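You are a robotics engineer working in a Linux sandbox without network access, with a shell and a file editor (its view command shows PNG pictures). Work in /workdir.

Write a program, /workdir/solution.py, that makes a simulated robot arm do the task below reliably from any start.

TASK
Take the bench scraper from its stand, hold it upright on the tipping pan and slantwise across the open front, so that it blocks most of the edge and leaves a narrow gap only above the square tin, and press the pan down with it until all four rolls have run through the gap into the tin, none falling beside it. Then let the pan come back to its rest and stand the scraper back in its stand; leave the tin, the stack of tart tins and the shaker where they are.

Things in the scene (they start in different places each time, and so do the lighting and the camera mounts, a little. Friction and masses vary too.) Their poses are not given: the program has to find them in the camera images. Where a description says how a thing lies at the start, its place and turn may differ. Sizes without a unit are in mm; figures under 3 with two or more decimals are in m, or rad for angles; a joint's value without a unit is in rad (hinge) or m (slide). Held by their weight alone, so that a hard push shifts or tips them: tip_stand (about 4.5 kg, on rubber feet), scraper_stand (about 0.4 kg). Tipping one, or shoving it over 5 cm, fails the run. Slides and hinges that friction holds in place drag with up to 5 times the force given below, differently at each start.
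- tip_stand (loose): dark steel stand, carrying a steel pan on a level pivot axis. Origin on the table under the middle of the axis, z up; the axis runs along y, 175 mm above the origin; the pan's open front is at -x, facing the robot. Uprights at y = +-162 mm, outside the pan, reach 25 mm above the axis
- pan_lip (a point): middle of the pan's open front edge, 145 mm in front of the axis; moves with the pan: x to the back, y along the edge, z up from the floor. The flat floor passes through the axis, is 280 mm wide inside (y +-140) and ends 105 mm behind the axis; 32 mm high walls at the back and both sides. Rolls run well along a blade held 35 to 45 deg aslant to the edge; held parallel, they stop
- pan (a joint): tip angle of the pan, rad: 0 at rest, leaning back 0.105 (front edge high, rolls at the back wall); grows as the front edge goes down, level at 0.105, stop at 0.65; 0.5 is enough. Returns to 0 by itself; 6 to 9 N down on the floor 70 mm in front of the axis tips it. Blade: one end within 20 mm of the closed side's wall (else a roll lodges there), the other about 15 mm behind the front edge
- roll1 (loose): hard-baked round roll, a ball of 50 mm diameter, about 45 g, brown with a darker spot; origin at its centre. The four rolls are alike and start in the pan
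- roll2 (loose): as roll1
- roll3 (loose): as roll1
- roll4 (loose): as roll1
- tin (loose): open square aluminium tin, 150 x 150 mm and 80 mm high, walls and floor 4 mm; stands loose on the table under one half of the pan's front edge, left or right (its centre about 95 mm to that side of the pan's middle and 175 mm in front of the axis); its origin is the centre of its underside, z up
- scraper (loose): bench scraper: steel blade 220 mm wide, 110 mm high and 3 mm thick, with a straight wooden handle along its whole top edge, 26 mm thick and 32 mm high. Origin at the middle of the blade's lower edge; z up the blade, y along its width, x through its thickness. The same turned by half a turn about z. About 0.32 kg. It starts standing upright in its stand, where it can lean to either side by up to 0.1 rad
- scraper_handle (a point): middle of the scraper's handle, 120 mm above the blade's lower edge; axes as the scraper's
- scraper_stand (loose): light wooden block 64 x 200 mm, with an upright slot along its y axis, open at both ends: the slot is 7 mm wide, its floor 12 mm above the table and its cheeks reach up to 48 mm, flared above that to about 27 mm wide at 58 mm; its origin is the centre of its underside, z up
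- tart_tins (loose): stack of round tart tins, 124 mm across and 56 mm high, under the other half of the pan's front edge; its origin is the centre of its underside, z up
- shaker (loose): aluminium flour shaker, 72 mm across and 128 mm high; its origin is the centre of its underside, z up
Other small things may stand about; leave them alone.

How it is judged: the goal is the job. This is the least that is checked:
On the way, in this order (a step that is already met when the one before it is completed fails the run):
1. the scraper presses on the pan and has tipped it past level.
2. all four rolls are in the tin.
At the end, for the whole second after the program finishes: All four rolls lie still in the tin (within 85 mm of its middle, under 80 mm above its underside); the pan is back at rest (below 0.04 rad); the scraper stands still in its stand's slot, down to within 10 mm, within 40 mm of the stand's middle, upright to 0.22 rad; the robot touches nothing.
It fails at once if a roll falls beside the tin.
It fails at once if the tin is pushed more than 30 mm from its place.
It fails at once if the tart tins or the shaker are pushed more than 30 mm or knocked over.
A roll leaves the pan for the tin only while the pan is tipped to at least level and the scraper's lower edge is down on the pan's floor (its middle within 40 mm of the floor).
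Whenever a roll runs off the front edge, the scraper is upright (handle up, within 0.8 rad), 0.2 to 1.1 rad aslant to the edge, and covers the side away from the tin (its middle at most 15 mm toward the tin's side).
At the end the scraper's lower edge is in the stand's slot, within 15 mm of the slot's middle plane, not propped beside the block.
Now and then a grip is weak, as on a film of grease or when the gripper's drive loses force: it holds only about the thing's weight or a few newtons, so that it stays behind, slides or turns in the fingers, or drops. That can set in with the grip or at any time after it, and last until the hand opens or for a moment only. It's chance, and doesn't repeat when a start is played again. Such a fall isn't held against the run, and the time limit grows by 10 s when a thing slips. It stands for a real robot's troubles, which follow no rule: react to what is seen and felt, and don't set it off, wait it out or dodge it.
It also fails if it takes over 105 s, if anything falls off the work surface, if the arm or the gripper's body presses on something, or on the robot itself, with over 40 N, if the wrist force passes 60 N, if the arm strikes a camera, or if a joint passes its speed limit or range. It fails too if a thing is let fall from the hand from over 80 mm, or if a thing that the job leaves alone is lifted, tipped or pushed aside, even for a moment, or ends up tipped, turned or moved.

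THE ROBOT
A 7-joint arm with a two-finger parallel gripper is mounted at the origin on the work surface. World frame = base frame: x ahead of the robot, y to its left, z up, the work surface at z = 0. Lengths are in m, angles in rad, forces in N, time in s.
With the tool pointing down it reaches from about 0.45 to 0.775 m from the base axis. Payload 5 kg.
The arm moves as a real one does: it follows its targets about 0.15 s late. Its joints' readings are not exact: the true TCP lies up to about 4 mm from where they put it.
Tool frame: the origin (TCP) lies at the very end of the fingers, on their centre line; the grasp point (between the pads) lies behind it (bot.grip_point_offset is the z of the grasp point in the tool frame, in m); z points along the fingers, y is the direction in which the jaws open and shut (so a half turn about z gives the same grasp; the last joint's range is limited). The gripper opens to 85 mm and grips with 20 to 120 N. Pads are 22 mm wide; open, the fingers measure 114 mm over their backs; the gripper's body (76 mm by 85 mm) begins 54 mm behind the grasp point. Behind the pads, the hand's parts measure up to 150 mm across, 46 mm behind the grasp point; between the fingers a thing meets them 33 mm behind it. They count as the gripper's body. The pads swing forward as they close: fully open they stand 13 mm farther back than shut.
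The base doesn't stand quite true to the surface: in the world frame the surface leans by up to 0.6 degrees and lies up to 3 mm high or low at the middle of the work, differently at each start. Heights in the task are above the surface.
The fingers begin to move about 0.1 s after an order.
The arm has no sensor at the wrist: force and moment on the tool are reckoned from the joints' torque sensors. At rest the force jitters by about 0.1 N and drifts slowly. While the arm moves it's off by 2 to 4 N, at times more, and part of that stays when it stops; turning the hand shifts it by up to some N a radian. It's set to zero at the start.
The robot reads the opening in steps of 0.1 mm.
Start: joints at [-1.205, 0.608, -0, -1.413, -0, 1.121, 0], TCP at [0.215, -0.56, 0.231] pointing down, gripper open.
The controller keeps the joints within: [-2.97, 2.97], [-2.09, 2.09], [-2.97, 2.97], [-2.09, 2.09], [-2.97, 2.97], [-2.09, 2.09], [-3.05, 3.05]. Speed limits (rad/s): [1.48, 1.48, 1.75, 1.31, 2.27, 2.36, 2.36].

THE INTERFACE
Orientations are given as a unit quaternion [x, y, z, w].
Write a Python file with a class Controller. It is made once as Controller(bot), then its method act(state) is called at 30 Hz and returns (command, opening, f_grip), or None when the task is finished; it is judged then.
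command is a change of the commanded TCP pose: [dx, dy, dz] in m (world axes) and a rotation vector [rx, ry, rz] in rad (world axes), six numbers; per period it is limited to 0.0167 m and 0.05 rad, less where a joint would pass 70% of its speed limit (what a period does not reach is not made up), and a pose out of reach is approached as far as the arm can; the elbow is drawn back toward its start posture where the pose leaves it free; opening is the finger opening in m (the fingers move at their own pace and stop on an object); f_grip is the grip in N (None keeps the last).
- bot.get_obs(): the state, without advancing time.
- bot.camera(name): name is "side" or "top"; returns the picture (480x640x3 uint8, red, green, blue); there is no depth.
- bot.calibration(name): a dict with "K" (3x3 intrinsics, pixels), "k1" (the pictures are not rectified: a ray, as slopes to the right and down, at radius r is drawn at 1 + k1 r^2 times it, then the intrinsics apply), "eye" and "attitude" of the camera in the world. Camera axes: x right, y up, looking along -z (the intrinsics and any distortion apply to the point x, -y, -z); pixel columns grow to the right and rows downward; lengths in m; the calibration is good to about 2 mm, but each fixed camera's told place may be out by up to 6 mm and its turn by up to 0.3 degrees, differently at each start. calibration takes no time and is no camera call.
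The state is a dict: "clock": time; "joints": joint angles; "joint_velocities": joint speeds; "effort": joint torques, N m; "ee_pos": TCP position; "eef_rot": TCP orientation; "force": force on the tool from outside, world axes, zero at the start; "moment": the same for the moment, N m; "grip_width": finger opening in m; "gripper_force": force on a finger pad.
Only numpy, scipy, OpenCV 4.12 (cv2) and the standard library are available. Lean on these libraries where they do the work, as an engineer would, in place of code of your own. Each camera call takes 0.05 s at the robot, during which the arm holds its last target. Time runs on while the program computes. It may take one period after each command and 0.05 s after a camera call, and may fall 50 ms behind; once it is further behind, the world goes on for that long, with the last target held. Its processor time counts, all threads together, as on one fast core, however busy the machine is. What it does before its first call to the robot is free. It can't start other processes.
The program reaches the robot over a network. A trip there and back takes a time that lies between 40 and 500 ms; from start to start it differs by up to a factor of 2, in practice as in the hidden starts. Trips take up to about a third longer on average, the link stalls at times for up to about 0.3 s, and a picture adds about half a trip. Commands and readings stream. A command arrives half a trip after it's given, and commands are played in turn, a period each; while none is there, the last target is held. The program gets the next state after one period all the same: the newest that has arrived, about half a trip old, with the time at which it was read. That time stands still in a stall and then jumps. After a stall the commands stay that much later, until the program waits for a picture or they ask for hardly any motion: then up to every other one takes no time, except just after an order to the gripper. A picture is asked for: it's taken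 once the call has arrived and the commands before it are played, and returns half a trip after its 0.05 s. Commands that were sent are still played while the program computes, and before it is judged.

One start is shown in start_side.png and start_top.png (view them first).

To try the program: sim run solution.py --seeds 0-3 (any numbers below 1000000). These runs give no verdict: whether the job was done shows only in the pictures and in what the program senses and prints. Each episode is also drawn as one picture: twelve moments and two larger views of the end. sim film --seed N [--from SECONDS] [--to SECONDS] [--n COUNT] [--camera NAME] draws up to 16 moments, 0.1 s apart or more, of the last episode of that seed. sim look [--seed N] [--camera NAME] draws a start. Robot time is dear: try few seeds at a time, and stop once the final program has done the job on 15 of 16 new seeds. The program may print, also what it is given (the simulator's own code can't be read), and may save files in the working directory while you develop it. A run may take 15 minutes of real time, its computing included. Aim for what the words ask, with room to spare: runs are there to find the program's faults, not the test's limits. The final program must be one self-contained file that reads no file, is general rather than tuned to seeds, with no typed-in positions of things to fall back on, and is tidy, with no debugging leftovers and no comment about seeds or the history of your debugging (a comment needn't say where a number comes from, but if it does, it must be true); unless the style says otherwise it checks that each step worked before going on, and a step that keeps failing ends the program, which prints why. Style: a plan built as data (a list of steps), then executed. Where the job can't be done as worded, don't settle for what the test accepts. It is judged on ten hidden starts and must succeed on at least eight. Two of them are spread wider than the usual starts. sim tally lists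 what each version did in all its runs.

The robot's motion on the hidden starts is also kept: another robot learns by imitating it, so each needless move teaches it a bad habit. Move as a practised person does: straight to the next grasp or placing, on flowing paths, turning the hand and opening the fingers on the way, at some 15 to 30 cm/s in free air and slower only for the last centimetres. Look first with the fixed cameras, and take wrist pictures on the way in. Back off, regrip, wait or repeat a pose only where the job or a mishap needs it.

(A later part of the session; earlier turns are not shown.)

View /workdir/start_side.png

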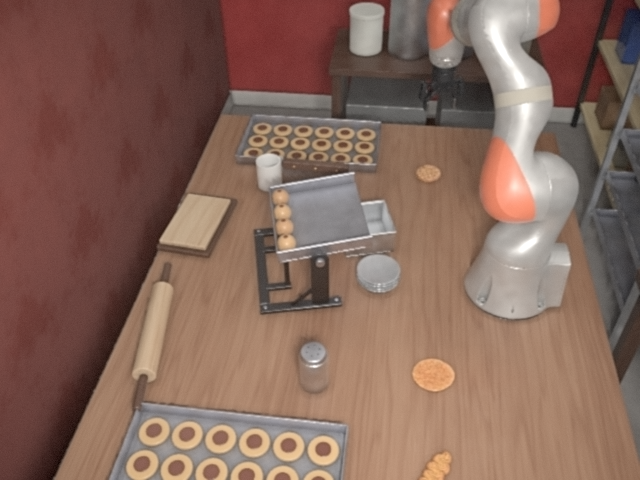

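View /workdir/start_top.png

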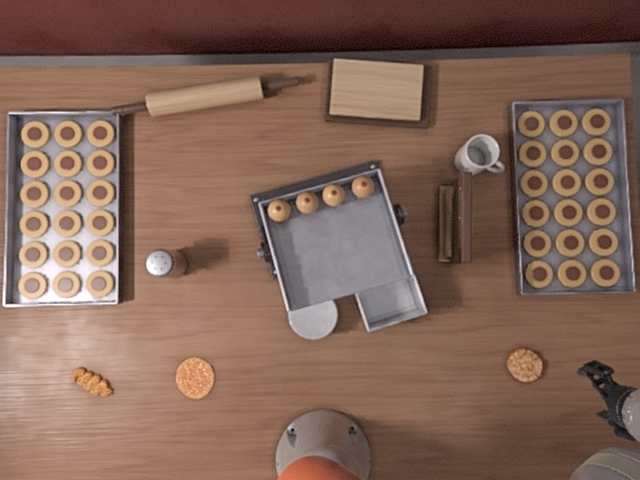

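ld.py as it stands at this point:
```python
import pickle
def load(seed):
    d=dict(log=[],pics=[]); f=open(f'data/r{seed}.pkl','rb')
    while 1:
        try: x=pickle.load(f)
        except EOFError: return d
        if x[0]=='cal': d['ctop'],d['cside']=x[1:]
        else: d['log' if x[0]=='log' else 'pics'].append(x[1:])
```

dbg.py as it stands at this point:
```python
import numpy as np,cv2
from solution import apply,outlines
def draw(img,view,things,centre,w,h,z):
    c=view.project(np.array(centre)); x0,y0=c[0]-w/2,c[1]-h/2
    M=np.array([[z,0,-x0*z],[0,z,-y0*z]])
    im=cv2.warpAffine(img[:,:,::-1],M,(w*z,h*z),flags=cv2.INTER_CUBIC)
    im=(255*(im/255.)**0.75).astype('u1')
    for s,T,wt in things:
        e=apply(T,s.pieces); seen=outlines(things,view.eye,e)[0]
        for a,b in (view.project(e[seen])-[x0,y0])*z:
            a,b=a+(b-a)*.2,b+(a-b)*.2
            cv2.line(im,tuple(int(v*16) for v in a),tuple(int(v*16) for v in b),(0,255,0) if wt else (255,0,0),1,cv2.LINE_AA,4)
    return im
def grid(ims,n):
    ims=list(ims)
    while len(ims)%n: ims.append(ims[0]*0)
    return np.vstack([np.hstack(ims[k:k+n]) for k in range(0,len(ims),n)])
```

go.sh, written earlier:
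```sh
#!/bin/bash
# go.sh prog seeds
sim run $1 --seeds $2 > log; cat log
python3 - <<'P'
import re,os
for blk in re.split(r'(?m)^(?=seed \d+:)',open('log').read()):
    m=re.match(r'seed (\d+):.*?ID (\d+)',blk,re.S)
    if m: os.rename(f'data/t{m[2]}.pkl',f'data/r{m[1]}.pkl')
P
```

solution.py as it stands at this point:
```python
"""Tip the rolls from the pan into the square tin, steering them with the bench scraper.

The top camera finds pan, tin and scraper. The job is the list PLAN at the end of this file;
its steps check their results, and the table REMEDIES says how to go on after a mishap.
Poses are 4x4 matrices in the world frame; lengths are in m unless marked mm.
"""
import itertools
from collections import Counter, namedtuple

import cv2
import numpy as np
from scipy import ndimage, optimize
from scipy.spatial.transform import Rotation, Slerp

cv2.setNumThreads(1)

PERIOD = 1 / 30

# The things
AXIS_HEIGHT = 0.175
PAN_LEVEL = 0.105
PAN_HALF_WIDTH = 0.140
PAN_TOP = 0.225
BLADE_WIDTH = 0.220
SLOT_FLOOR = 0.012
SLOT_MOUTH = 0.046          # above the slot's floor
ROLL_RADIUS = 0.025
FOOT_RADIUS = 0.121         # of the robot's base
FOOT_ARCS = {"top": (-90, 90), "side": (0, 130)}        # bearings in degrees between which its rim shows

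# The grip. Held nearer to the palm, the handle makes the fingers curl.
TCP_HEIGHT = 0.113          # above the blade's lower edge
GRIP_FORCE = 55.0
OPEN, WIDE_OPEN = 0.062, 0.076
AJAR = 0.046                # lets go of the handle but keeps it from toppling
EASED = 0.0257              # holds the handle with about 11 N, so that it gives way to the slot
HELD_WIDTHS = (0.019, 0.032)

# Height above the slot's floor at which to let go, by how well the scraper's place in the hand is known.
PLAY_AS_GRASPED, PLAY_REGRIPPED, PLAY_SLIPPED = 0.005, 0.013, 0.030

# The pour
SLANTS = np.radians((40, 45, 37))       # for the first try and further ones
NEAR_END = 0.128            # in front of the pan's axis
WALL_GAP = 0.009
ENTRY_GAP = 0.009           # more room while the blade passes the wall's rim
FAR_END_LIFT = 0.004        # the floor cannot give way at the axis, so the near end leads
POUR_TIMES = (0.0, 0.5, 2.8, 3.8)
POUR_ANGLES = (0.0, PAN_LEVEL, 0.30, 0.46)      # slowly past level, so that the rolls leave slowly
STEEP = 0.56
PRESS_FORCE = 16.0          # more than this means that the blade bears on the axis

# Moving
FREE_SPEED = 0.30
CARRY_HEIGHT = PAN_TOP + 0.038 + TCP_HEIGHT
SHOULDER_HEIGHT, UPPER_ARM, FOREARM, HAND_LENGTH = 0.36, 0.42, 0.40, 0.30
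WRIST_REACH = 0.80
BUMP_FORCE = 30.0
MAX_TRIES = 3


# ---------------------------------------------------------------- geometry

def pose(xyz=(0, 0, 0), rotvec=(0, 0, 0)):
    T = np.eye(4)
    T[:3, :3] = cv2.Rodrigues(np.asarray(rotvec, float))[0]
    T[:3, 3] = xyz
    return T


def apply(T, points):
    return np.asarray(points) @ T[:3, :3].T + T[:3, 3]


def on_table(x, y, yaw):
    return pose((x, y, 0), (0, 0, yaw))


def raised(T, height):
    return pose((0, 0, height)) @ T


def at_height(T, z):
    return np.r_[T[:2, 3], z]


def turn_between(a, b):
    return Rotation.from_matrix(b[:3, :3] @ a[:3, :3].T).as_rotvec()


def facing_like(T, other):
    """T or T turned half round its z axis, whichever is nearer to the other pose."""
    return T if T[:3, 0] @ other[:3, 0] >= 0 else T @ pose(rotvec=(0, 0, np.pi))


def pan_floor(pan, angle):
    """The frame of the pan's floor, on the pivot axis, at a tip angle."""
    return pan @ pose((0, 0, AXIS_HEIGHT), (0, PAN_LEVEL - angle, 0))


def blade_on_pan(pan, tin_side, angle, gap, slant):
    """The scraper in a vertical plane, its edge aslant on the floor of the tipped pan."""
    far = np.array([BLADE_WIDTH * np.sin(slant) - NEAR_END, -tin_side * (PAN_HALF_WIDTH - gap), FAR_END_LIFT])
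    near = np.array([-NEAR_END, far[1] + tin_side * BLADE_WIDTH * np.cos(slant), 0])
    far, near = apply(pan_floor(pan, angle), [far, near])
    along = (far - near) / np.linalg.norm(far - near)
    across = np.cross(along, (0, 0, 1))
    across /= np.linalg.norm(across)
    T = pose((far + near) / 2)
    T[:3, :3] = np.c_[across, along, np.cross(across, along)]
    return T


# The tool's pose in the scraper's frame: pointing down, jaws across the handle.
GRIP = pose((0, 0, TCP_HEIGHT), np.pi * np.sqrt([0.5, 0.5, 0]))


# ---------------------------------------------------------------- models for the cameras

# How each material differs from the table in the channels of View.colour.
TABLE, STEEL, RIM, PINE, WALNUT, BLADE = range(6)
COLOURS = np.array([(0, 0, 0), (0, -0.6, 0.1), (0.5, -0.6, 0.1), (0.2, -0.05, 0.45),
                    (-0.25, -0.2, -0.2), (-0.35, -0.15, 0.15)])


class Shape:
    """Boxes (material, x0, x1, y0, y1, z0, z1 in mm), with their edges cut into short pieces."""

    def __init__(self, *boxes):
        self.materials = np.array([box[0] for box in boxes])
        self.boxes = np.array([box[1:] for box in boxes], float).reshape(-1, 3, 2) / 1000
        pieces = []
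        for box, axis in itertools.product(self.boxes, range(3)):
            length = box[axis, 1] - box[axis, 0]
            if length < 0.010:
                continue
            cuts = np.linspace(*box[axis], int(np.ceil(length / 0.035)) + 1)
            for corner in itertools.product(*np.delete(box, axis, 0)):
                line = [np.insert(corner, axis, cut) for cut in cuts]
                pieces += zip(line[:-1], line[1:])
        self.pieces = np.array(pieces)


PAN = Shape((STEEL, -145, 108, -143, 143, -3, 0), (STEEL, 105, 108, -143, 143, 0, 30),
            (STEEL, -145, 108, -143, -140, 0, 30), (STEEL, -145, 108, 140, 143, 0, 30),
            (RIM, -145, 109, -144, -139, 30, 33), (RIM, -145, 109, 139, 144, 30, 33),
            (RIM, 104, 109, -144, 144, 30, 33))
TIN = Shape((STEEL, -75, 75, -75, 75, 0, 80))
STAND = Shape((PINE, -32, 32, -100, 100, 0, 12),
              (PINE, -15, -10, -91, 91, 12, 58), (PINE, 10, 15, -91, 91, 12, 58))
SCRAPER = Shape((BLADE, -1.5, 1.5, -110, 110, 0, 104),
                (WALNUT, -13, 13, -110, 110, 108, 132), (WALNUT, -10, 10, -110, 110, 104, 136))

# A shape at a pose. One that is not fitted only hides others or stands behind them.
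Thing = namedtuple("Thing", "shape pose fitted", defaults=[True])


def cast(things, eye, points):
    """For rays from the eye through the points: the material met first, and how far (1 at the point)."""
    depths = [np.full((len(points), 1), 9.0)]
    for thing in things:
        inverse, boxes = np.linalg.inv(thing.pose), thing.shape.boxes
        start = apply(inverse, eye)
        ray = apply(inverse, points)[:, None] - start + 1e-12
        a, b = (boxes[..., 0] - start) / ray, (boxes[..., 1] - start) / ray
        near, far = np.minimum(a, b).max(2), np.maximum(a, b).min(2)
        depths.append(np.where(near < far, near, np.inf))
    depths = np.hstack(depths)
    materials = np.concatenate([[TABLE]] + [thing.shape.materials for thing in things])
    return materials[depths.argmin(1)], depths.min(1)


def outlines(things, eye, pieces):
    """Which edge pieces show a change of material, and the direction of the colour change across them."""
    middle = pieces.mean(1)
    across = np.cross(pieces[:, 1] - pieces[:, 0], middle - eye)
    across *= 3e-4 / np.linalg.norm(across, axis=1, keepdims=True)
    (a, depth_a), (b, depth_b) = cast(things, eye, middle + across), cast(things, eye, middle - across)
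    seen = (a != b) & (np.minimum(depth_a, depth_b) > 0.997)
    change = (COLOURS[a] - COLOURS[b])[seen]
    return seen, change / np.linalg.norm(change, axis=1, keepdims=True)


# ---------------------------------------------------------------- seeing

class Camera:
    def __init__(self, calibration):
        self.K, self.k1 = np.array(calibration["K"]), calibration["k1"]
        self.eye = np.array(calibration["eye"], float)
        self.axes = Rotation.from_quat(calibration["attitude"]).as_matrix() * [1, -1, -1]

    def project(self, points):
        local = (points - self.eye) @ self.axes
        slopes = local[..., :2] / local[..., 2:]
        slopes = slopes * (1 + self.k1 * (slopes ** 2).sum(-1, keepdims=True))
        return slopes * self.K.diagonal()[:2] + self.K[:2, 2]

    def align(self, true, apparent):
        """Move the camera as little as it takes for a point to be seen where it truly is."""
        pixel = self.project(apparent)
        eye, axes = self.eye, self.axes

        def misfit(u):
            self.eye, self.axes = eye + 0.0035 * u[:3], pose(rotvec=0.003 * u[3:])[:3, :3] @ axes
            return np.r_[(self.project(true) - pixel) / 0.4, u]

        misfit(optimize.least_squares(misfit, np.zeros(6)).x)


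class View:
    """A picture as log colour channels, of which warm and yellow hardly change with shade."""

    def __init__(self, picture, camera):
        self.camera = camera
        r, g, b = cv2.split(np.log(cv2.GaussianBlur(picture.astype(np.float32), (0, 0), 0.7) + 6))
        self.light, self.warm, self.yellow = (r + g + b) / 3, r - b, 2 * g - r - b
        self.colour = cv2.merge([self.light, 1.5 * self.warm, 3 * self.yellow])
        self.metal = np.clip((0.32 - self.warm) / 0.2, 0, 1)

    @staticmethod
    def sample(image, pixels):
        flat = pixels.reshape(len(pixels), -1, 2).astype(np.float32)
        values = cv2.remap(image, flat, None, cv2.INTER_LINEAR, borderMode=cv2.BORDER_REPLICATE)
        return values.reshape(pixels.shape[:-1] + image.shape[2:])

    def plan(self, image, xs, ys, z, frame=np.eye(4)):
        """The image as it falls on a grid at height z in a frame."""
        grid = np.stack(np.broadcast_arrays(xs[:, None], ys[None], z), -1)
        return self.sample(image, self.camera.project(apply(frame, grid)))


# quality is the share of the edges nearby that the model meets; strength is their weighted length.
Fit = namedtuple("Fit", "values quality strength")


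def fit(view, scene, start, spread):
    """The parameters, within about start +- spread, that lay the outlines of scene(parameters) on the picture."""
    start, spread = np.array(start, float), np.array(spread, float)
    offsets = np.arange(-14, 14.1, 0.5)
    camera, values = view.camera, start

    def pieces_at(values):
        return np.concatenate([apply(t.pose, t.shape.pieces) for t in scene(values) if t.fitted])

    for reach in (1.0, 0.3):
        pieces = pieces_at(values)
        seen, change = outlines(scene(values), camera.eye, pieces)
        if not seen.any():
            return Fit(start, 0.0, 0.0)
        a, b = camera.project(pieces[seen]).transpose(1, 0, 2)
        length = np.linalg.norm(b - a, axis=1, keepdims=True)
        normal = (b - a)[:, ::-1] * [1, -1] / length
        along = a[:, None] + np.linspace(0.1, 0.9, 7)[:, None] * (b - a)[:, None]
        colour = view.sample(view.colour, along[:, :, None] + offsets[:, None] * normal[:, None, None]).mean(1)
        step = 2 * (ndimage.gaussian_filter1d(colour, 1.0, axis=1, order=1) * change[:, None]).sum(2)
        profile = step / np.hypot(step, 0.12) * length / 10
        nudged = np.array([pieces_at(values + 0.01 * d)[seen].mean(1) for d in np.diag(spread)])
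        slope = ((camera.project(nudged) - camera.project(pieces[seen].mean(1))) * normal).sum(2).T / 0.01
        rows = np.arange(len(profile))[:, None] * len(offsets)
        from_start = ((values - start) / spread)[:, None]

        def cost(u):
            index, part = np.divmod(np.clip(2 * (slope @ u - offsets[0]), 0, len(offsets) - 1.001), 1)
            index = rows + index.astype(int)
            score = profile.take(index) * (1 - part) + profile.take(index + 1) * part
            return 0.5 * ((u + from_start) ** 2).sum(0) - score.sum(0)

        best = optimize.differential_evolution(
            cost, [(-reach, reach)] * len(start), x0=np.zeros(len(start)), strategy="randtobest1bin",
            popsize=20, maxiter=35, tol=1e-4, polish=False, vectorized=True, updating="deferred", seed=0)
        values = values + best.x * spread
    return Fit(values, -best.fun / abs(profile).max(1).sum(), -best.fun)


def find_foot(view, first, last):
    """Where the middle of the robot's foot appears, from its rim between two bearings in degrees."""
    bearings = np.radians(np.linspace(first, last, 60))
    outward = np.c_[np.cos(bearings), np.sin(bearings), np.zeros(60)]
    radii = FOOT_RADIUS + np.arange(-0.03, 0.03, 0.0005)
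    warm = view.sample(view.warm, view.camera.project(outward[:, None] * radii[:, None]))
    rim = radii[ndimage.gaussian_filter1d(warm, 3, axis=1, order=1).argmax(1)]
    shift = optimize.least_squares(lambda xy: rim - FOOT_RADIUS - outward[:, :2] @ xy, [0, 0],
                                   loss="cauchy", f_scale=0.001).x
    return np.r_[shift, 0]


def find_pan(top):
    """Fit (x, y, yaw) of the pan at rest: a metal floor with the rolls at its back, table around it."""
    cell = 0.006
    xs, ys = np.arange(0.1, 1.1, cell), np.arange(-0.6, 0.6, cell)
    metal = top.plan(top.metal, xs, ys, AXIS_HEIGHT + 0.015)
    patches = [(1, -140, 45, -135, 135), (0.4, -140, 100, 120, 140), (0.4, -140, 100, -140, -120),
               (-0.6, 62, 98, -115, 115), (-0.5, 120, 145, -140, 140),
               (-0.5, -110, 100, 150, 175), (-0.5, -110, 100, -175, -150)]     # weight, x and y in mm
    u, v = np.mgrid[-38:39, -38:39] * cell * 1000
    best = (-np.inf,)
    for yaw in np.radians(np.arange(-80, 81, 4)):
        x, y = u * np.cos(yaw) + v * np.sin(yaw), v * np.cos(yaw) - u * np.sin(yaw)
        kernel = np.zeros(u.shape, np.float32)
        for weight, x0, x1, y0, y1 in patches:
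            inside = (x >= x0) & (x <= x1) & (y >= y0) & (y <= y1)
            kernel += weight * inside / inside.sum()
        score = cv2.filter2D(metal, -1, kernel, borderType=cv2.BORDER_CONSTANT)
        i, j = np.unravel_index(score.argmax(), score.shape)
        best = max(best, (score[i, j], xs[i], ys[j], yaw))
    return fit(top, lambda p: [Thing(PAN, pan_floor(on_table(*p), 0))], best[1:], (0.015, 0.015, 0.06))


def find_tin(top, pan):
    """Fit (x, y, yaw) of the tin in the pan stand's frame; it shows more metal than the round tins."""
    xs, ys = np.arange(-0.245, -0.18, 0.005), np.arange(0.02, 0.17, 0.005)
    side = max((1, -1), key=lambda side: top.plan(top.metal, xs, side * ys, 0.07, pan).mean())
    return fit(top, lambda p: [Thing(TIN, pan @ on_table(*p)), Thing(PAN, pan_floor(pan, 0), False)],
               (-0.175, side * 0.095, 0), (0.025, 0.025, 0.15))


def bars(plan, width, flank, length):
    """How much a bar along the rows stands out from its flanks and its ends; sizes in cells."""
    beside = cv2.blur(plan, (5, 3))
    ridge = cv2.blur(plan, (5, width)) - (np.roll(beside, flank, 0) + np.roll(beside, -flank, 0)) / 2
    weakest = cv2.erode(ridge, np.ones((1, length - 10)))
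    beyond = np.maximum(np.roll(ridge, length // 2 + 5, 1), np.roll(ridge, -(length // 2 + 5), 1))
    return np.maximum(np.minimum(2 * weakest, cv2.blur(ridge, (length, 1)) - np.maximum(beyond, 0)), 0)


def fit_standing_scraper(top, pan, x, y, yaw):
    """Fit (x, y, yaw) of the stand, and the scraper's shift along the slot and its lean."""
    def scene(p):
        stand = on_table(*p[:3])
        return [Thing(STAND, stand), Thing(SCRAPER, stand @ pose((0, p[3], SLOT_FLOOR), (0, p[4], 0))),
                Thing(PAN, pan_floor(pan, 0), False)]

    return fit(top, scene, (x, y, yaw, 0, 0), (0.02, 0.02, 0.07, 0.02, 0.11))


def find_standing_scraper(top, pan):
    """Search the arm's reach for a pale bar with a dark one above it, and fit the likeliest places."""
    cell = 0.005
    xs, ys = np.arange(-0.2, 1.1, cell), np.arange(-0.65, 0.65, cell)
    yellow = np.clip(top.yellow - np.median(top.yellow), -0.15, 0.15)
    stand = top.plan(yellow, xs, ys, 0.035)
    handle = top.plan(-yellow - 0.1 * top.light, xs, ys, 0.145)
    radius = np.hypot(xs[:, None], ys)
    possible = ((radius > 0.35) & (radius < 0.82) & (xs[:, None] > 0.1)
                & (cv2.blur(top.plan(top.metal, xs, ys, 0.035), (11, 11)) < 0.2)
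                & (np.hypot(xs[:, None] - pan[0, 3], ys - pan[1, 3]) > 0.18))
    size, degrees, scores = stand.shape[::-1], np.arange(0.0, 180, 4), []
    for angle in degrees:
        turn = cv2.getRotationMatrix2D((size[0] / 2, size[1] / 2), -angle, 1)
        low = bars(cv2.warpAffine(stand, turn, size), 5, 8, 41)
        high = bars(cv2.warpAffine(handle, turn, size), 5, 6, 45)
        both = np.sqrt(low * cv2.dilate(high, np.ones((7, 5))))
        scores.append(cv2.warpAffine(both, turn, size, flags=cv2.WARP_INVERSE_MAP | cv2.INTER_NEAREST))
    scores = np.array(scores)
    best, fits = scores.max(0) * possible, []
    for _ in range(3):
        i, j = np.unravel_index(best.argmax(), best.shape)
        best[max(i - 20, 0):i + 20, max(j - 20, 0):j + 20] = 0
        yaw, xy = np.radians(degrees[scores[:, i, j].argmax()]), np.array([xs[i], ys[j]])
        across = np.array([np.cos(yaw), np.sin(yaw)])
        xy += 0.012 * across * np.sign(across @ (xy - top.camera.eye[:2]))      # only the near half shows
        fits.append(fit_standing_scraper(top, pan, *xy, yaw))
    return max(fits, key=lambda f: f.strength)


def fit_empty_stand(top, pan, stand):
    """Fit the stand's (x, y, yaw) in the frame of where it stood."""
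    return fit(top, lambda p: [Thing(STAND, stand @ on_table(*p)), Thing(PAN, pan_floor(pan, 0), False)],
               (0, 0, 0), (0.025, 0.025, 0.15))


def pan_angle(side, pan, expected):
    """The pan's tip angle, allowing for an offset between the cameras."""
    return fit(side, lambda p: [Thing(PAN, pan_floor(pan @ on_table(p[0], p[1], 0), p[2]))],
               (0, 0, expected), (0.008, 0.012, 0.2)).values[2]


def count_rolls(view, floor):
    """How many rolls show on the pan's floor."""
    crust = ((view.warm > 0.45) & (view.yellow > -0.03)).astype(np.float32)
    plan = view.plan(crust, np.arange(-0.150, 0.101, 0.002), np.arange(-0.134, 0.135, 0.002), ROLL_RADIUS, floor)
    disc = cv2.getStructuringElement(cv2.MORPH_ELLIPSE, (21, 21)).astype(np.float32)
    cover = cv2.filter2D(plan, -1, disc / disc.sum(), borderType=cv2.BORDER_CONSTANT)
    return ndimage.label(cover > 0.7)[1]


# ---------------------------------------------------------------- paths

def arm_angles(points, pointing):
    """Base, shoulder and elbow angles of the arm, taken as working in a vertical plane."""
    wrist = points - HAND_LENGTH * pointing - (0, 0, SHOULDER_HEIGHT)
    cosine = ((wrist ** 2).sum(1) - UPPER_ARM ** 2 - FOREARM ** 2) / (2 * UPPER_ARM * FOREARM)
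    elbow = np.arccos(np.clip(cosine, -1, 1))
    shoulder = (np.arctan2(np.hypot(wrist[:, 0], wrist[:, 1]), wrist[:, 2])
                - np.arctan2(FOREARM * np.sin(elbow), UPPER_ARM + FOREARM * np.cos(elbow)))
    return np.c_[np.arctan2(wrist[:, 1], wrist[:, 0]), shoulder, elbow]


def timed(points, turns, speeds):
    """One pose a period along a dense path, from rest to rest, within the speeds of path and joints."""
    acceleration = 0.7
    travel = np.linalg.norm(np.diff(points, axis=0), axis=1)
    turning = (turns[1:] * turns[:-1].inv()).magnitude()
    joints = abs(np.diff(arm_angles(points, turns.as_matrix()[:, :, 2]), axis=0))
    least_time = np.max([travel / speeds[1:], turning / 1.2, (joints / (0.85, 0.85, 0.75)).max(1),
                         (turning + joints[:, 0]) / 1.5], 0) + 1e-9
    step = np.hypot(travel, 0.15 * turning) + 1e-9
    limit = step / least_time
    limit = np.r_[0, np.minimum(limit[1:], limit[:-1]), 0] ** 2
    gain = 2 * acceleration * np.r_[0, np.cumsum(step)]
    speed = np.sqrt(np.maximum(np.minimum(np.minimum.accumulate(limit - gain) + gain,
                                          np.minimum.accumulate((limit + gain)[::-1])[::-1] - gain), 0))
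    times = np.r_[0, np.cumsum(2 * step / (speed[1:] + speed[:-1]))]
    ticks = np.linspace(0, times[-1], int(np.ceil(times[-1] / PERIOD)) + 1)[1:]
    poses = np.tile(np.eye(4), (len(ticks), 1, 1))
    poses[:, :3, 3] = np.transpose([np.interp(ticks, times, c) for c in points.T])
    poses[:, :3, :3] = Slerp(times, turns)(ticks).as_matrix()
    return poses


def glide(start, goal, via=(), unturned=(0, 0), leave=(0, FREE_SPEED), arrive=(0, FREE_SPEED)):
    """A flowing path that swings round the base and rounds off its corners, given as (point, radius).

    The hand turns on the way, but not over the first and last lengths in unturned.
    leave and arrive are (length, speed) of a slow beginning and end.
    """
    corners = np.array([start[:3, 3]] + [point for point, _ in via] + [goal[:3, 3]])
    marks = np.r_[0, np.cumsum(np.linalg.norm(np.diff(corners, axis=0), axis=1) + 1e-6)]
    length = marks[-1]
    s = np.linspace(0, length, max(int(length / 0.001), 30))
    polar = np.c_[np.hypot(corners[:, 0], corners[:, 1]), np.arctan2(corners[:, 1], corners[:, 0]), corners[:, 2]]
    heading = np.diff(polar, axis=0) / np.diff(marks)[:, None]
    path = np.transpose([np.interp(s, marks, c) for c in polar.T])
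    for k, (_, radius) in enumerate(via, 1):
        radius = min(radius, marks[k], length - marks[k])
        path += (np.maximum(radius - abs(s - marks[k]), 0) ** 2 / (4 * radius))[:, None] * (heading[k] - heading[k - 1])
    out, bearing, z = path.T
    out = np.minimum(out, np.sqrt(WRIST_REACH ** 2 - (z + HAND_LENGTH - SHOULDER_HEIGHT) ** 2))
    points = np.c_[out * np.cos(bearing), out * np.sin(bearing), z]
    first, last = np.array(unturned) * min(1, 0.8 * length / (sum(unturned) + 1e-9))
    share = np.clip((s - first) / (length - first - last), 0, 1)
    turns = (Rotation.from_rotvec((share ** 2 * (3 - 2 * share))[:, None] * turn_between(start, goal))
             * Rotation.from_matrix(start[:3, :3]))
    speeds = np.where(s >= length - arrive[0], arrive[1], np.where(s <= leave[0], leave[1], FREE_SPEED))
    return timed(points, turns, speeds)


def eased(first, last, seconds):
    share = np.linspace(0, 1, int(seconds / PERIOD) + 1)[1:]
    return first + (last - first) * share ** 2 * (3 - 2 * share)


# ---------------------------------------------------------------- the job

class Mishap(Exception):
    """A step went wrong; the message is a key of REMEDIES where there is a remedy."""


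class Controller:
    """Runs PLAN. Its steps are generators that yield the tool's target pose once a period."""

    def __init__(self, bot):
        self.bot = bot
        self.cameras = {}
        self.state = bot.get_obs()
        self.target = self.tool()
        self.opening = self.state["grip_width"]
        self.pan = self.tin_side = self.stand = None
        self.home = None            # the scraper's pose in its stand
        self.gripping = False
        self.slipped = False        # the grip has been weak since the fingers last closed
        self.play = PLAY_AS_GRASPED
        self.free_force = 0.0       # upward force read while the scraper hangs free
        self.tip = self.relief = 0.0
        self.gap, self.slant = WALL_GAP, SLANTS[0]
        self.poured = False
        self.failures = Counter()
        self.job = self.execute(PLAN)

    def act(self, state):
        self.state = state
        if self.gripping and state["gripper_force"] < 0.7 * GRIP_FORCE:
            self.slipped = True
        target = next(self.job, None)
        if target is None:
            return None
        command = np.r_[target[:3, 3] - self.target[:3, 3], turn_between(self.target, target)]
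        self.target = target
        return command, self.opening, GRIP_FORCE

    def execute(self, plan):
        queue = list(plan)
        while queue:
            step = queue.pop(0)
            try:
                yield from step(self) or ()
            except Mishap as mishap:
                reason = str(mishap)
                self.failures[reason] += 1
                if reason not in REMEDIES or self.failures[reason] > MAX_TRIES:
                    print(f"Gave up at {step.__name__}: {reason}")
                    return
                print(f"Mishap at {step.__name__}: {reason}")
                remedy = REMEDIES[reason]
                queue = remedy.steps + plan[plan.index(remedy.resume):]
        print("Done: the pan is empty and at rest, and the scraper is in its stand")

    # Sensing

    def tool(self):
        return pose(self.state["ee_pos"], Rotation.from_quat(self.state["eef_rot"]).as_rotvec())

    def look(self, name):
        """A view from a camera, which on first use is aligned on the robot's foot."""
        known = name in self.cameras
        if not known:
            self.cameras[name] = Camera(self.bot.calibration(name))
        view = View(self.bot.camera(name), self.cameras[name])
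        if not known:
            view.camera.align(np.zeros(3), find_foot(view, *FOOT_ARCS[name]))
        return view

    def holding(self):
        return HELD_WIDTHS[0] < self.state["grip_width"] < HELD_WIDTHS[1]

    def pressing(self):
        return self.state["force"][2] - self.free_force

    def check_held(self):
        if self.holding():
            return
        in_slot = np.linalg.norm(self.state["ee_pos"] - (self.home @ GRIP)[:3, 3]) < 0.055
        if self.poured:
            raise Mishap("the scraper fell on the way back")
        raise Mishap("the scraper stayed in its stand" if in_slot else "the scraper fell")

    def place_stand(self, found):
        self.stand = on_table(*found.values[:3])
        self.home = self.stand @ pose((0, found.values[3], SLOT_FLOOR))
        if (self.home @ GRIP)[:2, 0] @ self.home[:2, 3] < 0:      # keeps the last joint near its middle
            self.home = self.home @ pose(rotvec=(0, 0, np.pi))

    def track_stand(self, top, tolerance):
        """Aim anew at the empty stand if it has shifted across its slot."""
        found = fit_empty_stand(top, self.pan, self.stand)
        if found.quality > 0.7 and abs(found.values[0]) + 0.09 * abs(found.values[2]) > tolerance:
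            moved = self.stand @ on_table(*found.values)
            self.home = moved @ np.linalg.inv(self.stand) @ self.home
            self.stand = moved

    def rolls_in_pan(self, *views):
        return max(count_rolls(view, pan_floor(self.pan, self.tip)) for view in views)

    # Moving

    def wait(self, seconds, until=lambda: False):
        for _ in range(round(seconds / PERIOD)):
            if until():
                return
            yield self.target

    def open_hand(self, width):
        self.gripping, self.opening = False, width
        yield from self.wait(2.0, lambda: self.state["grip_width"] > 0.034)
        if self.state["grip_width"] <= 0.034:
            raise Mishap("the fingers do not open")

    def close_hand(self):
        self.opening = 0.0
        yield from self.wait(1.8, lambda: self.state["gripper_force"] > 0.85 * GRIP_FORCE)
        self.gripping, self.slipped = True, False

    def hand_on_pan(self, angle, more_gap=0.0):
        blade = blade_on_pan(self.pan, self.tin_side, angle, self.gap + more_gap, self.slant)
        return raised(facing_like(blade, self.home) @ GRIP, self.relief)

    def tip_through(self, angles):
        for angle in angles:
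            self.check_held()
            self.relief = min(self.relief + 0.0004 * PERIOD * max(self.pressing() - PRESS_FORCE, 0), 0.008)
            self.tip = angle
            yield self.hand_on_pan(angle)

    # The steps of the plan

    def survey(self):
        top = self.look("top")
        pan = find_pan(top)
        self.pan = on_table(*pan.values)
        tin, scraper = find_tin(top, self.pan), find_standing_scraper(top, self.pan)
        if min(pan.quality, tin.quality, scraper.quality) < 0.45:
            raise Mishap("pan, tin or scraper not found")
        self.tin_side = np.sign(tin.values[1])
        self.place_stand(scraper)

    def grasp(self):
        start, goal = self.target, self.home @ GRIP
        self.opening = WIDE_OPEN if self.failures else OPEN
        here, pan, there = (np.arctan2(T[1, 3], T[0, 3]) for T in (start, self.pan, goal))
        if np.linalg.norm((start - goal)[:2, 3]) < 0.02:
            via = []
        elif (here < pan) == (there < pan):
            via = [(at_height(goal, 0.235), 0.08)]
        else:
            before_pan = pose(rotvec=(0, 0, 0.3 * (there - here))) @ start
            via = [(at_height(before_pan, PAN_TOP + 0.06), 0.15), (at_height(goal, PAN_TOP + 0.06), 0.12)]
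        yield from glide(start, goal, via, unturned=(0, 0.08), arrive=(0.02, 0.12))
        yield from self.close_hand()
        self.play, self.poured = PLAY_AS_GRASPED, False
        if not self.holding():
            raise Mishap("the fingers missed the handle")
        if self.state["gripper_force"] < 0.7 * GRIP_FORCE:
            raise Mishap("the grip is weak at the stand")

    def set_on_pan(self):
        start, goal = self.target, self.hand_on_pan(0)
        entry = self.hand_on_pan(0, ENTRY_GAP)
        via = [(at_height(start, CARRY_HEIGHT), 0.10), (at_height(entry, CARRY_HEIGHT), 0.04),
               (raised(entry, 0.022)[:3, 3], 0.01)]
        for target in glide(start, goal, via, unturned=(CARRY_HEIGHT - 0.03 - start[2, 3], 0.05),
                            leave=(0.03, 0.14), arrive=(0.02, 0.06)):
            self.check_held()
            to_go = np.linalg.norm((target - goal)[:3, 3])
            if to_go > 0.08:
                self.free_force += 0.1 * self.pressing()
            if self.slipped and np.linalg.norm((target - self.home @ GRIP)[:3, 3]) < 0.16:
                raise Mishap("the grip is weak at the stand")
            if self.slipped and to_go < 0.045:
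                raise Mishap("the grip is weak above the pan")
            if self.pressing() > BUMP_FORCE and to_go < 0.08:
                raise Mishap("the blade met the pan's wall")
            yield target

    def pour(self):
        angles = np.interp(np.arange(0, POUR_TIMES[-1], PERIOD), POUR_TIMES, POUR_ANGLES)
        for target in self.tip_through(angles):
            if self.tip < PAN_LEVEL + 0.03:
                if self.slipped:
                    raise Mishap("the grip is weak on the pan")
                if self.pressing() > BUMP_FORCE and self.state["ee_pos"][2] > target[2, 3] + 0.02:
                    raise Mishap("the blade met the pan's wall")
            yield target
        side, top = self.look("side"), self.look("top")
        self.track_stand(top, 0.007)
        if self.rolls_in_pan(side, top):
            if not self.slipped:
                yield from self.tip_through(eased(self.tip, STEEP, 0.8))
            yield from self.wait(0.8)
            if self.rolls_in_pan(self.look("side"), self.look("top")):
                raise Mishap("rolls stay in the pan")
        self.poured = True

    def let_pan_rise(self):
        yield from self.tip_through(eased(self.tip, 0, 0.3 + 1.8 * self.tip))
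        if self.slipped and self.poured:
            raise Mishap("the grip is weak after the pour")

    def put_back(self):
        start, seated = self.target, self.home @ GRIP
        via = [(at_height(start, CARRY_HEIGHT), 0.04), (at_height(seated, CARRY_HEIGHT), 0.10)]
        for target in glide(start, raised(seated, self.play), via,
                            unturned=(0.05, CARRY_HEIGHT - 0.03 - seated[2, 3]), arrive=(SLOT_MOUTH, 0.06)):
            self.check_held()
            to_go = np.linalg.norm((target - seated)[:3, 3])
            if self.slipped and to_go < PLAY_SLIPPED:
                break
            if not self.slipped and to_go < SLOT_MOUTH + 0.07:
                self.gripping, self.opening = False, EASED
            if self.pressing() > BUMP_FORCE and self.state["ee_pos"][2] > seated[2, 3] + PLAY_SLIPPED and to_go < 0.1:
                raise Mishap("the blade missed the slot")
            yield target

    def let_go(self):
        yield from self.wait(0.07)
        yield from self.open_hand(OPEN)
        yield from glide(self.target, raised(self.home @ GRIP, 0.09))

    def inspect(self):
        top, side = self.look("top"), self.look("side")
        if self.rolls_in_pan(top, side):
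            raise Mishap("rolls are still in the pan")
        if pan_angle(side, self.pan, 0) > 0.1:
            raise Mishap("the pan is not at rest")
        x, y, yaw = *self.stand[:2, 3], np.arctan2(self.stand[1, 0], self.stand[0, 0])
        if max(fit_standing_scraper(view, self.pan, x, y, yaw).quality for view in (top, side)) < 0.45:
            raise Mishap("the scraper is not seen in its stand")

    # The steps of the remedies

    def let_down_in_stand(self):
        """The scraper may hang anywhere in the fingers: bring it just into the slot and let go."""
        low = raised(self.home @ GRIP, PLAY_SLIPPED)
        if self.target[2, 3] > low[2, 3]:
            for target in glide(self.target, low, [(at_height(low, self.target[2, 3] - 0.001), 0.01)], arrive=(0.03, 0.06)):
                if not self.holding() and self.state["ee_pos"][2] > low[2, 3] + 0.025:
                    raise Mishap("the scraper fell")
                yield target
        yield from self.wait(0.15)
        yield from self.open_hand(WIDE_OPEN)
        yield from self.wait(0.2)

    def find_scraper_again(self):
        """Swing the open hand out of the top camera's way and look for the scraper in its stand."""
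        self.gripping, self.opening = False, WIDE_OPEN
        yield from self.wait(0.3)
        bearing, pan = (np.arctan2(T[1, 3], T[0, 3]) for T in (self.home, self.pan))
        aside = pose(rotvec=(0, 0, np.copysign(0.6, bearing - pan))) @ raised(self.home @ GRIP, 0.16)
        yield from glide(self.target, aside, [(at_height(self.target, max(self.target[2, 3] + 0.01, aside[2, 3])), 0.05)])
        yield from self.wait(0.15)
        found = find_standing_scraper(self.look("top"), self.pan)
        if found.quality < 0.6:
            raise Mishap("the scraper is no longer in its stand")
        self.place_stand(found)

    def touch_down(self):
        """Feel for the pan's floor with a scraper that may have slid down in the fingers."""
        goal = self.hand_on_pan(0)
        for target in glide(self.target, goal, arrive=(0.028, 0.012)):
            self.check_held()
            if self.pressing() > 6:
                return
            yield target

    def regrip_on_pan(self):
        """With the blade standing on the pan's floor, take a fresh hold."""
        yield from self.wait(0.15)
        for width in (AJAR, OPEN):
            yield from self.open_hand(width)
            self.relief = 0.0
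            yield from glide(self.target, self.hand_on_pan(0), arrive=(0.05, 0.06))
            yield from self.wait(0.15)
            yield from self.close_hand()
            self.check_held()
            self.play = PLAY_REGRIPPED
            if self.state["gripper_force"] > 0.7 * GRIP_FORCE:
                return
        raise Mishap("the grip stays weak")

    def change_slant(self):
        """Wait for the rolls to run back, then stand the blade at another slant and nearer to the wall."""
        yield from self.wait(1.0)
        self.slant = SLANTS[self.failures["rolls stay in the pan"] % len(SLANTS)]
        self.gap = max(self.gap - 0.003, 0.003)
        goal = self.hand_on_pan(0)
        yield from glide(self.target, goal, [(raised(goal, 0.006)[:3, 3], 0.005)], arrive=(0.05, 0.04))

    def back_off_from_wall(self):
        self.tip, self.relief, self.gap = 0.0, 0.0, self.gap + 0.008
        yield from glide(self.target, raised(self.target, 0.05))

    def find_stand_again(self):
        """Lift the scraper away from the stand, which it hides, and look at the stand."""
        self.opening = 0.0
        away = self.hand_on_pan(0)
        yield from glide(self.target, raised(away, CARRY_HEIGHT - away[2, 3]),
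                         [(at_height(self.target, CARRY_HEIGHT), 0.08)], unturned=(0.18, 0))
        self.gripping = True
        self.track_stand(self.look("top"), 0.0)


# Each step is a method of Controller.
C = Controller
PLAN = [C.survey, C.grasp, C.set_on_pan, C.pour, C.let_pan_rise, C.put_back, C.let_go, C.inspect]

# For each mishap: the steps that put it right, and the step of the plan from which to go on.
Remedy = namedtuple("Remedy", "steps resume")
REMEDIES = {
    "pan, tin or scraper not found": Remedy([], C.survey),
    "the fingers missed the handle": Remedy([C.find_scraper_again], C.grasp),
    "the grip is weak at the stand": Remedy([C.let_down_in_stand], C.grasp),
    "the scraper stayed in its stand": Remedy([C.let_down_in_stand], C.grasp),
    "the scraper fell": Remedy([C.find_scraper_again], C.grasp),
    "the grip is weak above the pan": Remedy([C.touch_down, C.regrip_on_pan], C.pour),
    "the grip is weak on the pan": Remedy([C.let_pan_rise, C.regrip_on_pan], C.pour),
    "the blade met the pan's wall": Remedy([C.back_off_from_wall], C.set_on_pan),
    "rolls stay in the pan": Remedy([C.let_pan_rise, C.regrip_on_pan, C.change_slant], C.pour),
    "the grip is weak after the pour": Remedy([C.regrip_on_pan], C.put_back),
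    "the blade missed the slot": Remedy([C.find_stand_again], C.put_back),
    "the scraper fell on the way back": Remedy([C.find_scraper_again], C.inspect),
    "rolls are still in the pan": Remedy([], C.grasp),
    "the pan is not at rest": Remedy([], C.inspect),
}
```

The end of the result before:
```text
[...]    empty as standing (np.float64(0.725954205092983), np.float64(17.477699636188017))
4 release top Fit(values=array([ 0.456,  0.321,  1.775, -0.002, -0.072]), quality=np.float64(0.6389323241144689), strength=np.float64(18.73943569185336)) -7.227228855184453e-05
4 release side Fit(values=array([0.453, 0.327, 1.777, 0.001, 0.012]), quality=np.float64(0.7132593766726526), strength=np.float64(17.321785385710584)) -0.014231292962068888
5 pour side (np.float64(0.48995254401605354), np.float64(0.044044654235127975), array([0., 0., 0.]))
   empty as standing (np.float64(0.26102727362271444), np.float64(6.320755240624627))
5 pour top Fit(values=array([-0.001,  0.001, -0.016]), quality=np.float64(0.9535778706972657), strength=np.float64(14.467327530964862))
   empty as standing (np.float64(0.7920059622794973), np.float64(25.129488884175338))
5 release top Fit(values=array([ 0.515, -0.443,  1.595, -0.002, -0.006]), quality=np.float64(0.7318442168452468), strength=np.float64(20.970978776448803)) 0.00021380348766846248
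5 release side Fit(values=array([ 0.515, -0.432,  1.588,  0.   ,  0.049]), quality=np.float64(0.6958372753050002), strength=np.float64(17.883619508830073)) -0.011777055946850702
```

```bash
cd /workdir; cat > t8.py <<'E'
from solution import *
from ld import load
from dbg import grid
import pickle
np.set_printoptions(suppress=True,linewidth=200,precision=3)
xs,ys=np.arange(-0.150, 0.101, 0.002), np.arange(-0.134, 0.135, 0.002)
A=[]
def vis(v,im,F):
    m=((v.warm>.33)&(v.yellow>-.02)).astype('f4')
    return np.hstack([v.plan(im[:,:,::-1].copy(),xs,ys,.025,F),cv2.merge([(v.plan(m,xs,ys,.025,F)*255).astype('u1')]*3)])
for i in range(16):
    d=pickle.load(open(f'data/s{i}.pkl','rb')); V={}
    for n in('top','side'):
        V[n]=v=View(d[n],Camera(d['c'+n])); v.camera.align(np.zeros(3),find_foot(v,*FOOT_ARCS[n]))
    pan=on_table(*find_pan(V['top']).values); sc=find_standing_scraper(V['top'],pan)
    print(i,[np.round(fit_empty_stand(v,pan,on_table(*sc.values[:3]))[1:],2) for v in V.values()],sc.strength.round(1))
    A.append(vis(V['side'],d['side'],pan_floor(pan,0)))
for seed in (3,4,5):
    d=load(seed); C={n:Camera(d['c'+n]) for n in('top','side')}
    for tag,n,im,st,T,k in d['pics']:
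        v=View(im,C[n])
        if tag=='survey': C[n].align(np.zeros(3),find_foot(v,*FOOT_ARCS[n])); continue
        if tag in('pour','release'):
            A.append(vis(v,im,pan_floor(k['pan'],.46*(tag=='pour')))); print(seed,tag,n,np.round(fit_empty_stand(v,k['pan'],k['stand'])[1:],2))
cv2.imwrite('a.png',grid(A,6))
E
python3 t8.py
```

View /workdir/a.png

```text
0 [array([0.37, 5.2 ]), array([0.51, 6.49])] 20.6
1 [array([0.64, 7.31]), array([0.68, 9.18])] 23.7
2 [array([0.47, 5.3 ]), array([0.57, 6.69])] 21.2
3 [array([0.73, 9.52]), array([0.51, 2.18])] 24.2
4 [array([0.37, 5.01]), array([0.52, 6.15])] 21.2
5 [array([0.66, 9.65]), array([0.56, 5.52])] 21.5
6 [array([0.44, 5.02]), array([0.51, 6.55])] 18.8
7 [array([0.71, 9.97]), array([0.51, 4.63])] 24.7
8 [array([0.51, 7.72]), array([0.57, 6.7 ])] 22.3
9 [array([0.69, 8.67]), array([0.47, 2.32])] 23.4
10 [array([ 0.79, 10.37]), array([0.55, 1.93])] 26.4
11 [array([0.39, 4.62]), array([0.51, 6.17])] 22.7
12 [array([0.51, 5.75]), array([0.69, 8.37])] 19.2
13 [array([0.56, 7.15]), array([0.67, 8.59])] 21.4
14 [array([0.67, 9.64]), array([0.58, 6.08])] 24.8
15 [array([0.44, 5.4 ]), array([0.64, 7.69])] 20.6
3 pour side [0.9  3.86]
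3 pour top [ 1.   14.14]
3 release top [0.67 8.99]
3 release side [0.56 1.97]
4 pour side [ 0.98 11.86]
4 pour top [ 0.97 12.85]
4 release top [0.37 5.47]
4 release side [0.51 6.63]
5 pour side [0.55 6.04]
5 pour top [ 0.95 14.47]
5 release top [ 0.72 10.36]
5 release side [0.58 5.69]
```

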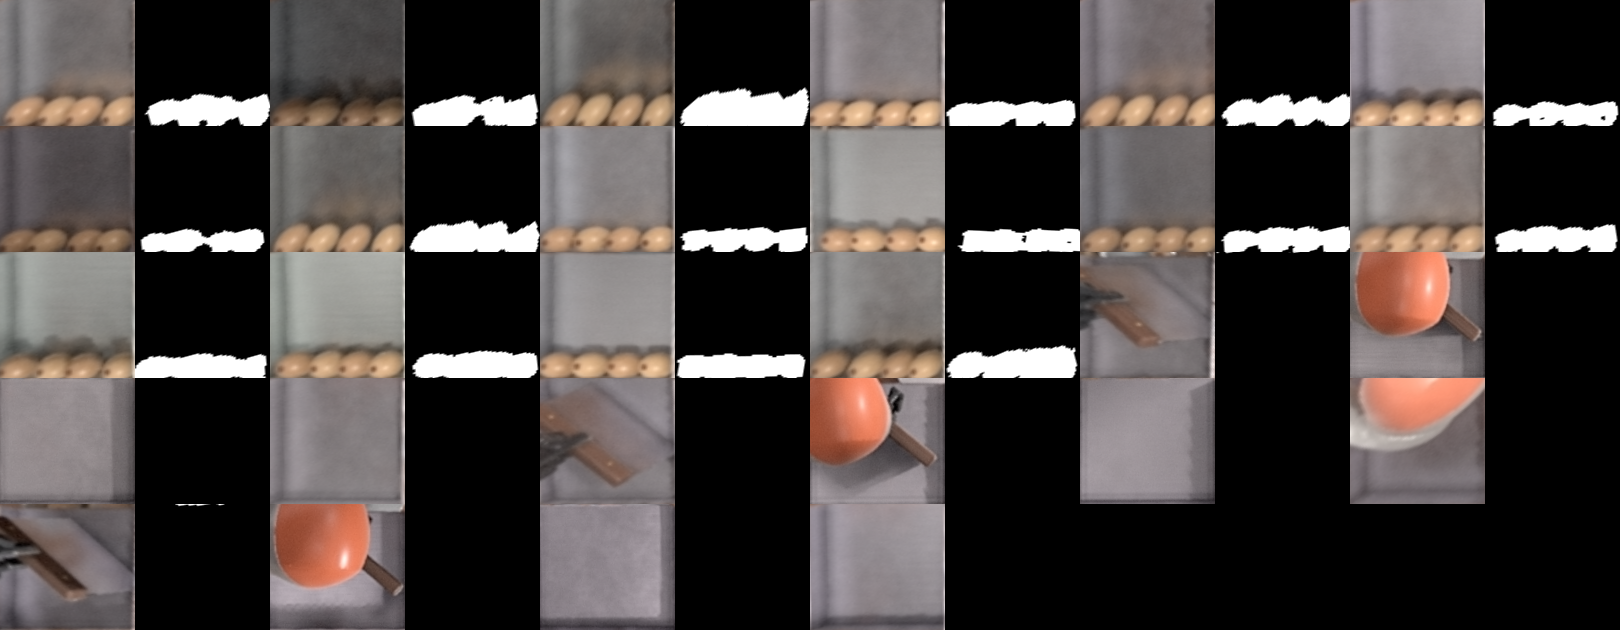

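```bash
cd /workdir; python3 - <<'E'
s=open('solution.py').read()
s=s.replace('''def count_rolls(view, floor):
    """How many rolls show on the pan's floor."""
    crust = ((view.warm > 0.45) & (view.yellow > -0.03))''','''def shows_roll(view, floor):
    """Whether a roll shows on the pan's floor."""
    crust = ((view.warm > 0.35) & (view.yellow > -0.02))''').replace("(21, 21)).astype","(17, 17)).astype").replace("return ndimage.label(cover > 0.7)[1]","return cover.max() > 0.75")
s=s.replace("max(count_rolls(view","any(shows_roll(view")
s=s.replace('''def pan_angle''','''def shows_empty_stand(top, pan, stand):
    """Whether both halves of the stand show; a standing scraper hides the far one."""
    return fit_empty_stand(top, pan, stand).quality > 0.88


def pan_angle''')
s=s.replace('''        if max(fit_standing_scraper(view, self.pan, x, y, yaw).quality for view in (top, side)) < 0.45:
''','''        quality = max(fit_standing_scraper(view, self.pan, x, y, yaw).quality for view in (top, side))
        if quality < 0.45 or shows_empty_stand(top, self.pan, self.stand):
''')
s=s.replace('''        found = find_standing_scraper(self.look("top"), self.pan)
        if found.quality < 0.6:
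''','''        top = self.look("top")
        found = find_standing_scraper(top, self.pan)
        if found.quality < 0.6 or shows_empty_stand(top, self.pan, on_table(*found.values[:3])):
''').replace("if found.quality > 0.7 and abs","if found.quality > 0.8 and abs")
open('solution.py','w').write(s)
E
cat > summ.py <<'E'
import sys,numpy as np
from ld import load
for seed in sys.argv[1:]:
    d=load(seed); L=d['log']; out=[];import itertools
    for tag,g in itertools.groupby(L,key=lambda x:x[0]):
        g=list(g); F=[np.linalg.norm(x[1]['force']) for x in g]; G=[x[1]['gripper_force'] for x in g]
        out.append(f"{tag}@{g[0][1]['clock']:.1f} F{max(F):.0f} g{min(G):.0f}-{max(G):.0f}")
    print(seed,' | '.join(out))
E
cat solution.py tail.py > dev.py; ./go.sh dev.py 2,4,6,7,9,10 | grep -v -e ID -e drawn -e printed; python3 summ.py 2 4 6 7 9 10
```

```text
seed 2: stopped at 17.94 s: the force at the wrist passed 60 N (17.94 s, 0.23 s of it while the program computed)
  peaks (forces smoothed over 0.04 s; joint_speed as a share of its limit): {'wrist_N': 63.05, 'joint_speed': 0.37}
    Mishap at put_back: the blade missed the slot
seed 4: stopped at 17.29 s: the force at the wrist passed 60 N (17.29 s, 0.31 s of it while the program computed)
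  peaks (forces smoothed over 0.04 s; joint_speed as a share of its limit): {'wrist_N': 64.31, 'joint_speed': 0.38}
    Mishap at put_back: the blade missed the slot
seed 6: stopped at 16.87 s: the force at the wrist passed 60 N (16.87 s, 0.3 s of it while the program computed)
  peaks (forces smoothed over 0.04 s; joint_speed as a share of its limit): {'wrist_N': 61.5, 'joint_speed': 0.38}
    Mishap at put_back: the blade missed the slot
seed 7: ran (17.75 s, 0.39 s of it while the program computed)
  peaks (forces smoothed over 0.04 s; joint_speed as a share of its limit): {'wrist_N': 8.23, 'joint_speed': 0.62}
    Done: the pan is empty and at rest, and the scraper is in its stand
seed 9: stopped at 15.20 s: the force at the wrist passed 60 N (15.2 s, 0.33 s of it while the program computed)
  peaks (forces smoothed over 0.04 s; joint_speed as a share of its limit): {'wrist_N': 63.62, 'joint_speed': 0.38}
    Mishap at put_back: the blade missed the slot
seed 10: ran (20.74 s, 0.35 s of it while the program computed)
  peaks (forces smoothed over 0.04 s; joint_speed as a share of its limit): {'wrist_N': 7.24, 'joint_speed': 0.36}
    Mishap at set_on_pan: the grip is weak at the stand
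    Done: the pan is empty and at rest, and the scraper is in its stand
6 run
2 grasp@0.0 F4 g0-0 | set_on_pan@5.4 F14 g54-54 | pour@8.8 F8 g54-61 | let_pan_rise@12.6 F9 g60-61 | put_back@14.2 F7 g14-60 | find_stand_again@17.6 F48 g18-24
4 grasp@0.0 F15 g0-23 | set_on_pan@5.5 F12 g53-54 | pour@8.5 F10 g54-59 | let_pan_rise@12.3 F9 g59-59 | put_back@14.0 F15 g14-59 | find_stand_again@17.0 F47 g19-25
6 grasp@0.0 F27 g0-42 | set_on_pan@5.4 F10 g54-55 | pour@8.3 F7 g54-56 | let_pan_rise@12.1 F9 g55-56 | put_back@13.7 F8 g14-55 | find_stand_again@16.6 F50 g19-24
7 grasp@0.0 F5 g0-0 | set_on_pan@2.9 F10 g54-55 | pour@5.9 F9 g54-58 | let_pan_rise@9.7 F8 g57-58 | put_back@11.4 F6 g12-58 | let_go@14.6 F5 g0-12 | end@15.7 F3 g0-0
9 grasp@0.0 F6 g0-5 | set_on_pan@3.4 F10 g54-54 | pour@6.4 F9 g54-61 | let_pan_rise@10.2 F9 g60-61 | put_back@11.8 F22 g13-60 | find_stand_again@14.9 F47 g18-23
10 grasp@0.0 F4 g0-0 | set_on_pan@3.5 F7 g54-55 | let_down_in_stand@3.8 F4 g0-17 | grasp@4.5 F3 g0-0 | set_on_pan@5.5 F7 g54-55 | pour@8.4 F7 g54-60 | let_pan_rise@12.2 F8 g60-60 | put_back@14.1 F6 g13-60 | let_go@17.3 F6 g0-13 | end@18.5 F4 g0-0
```

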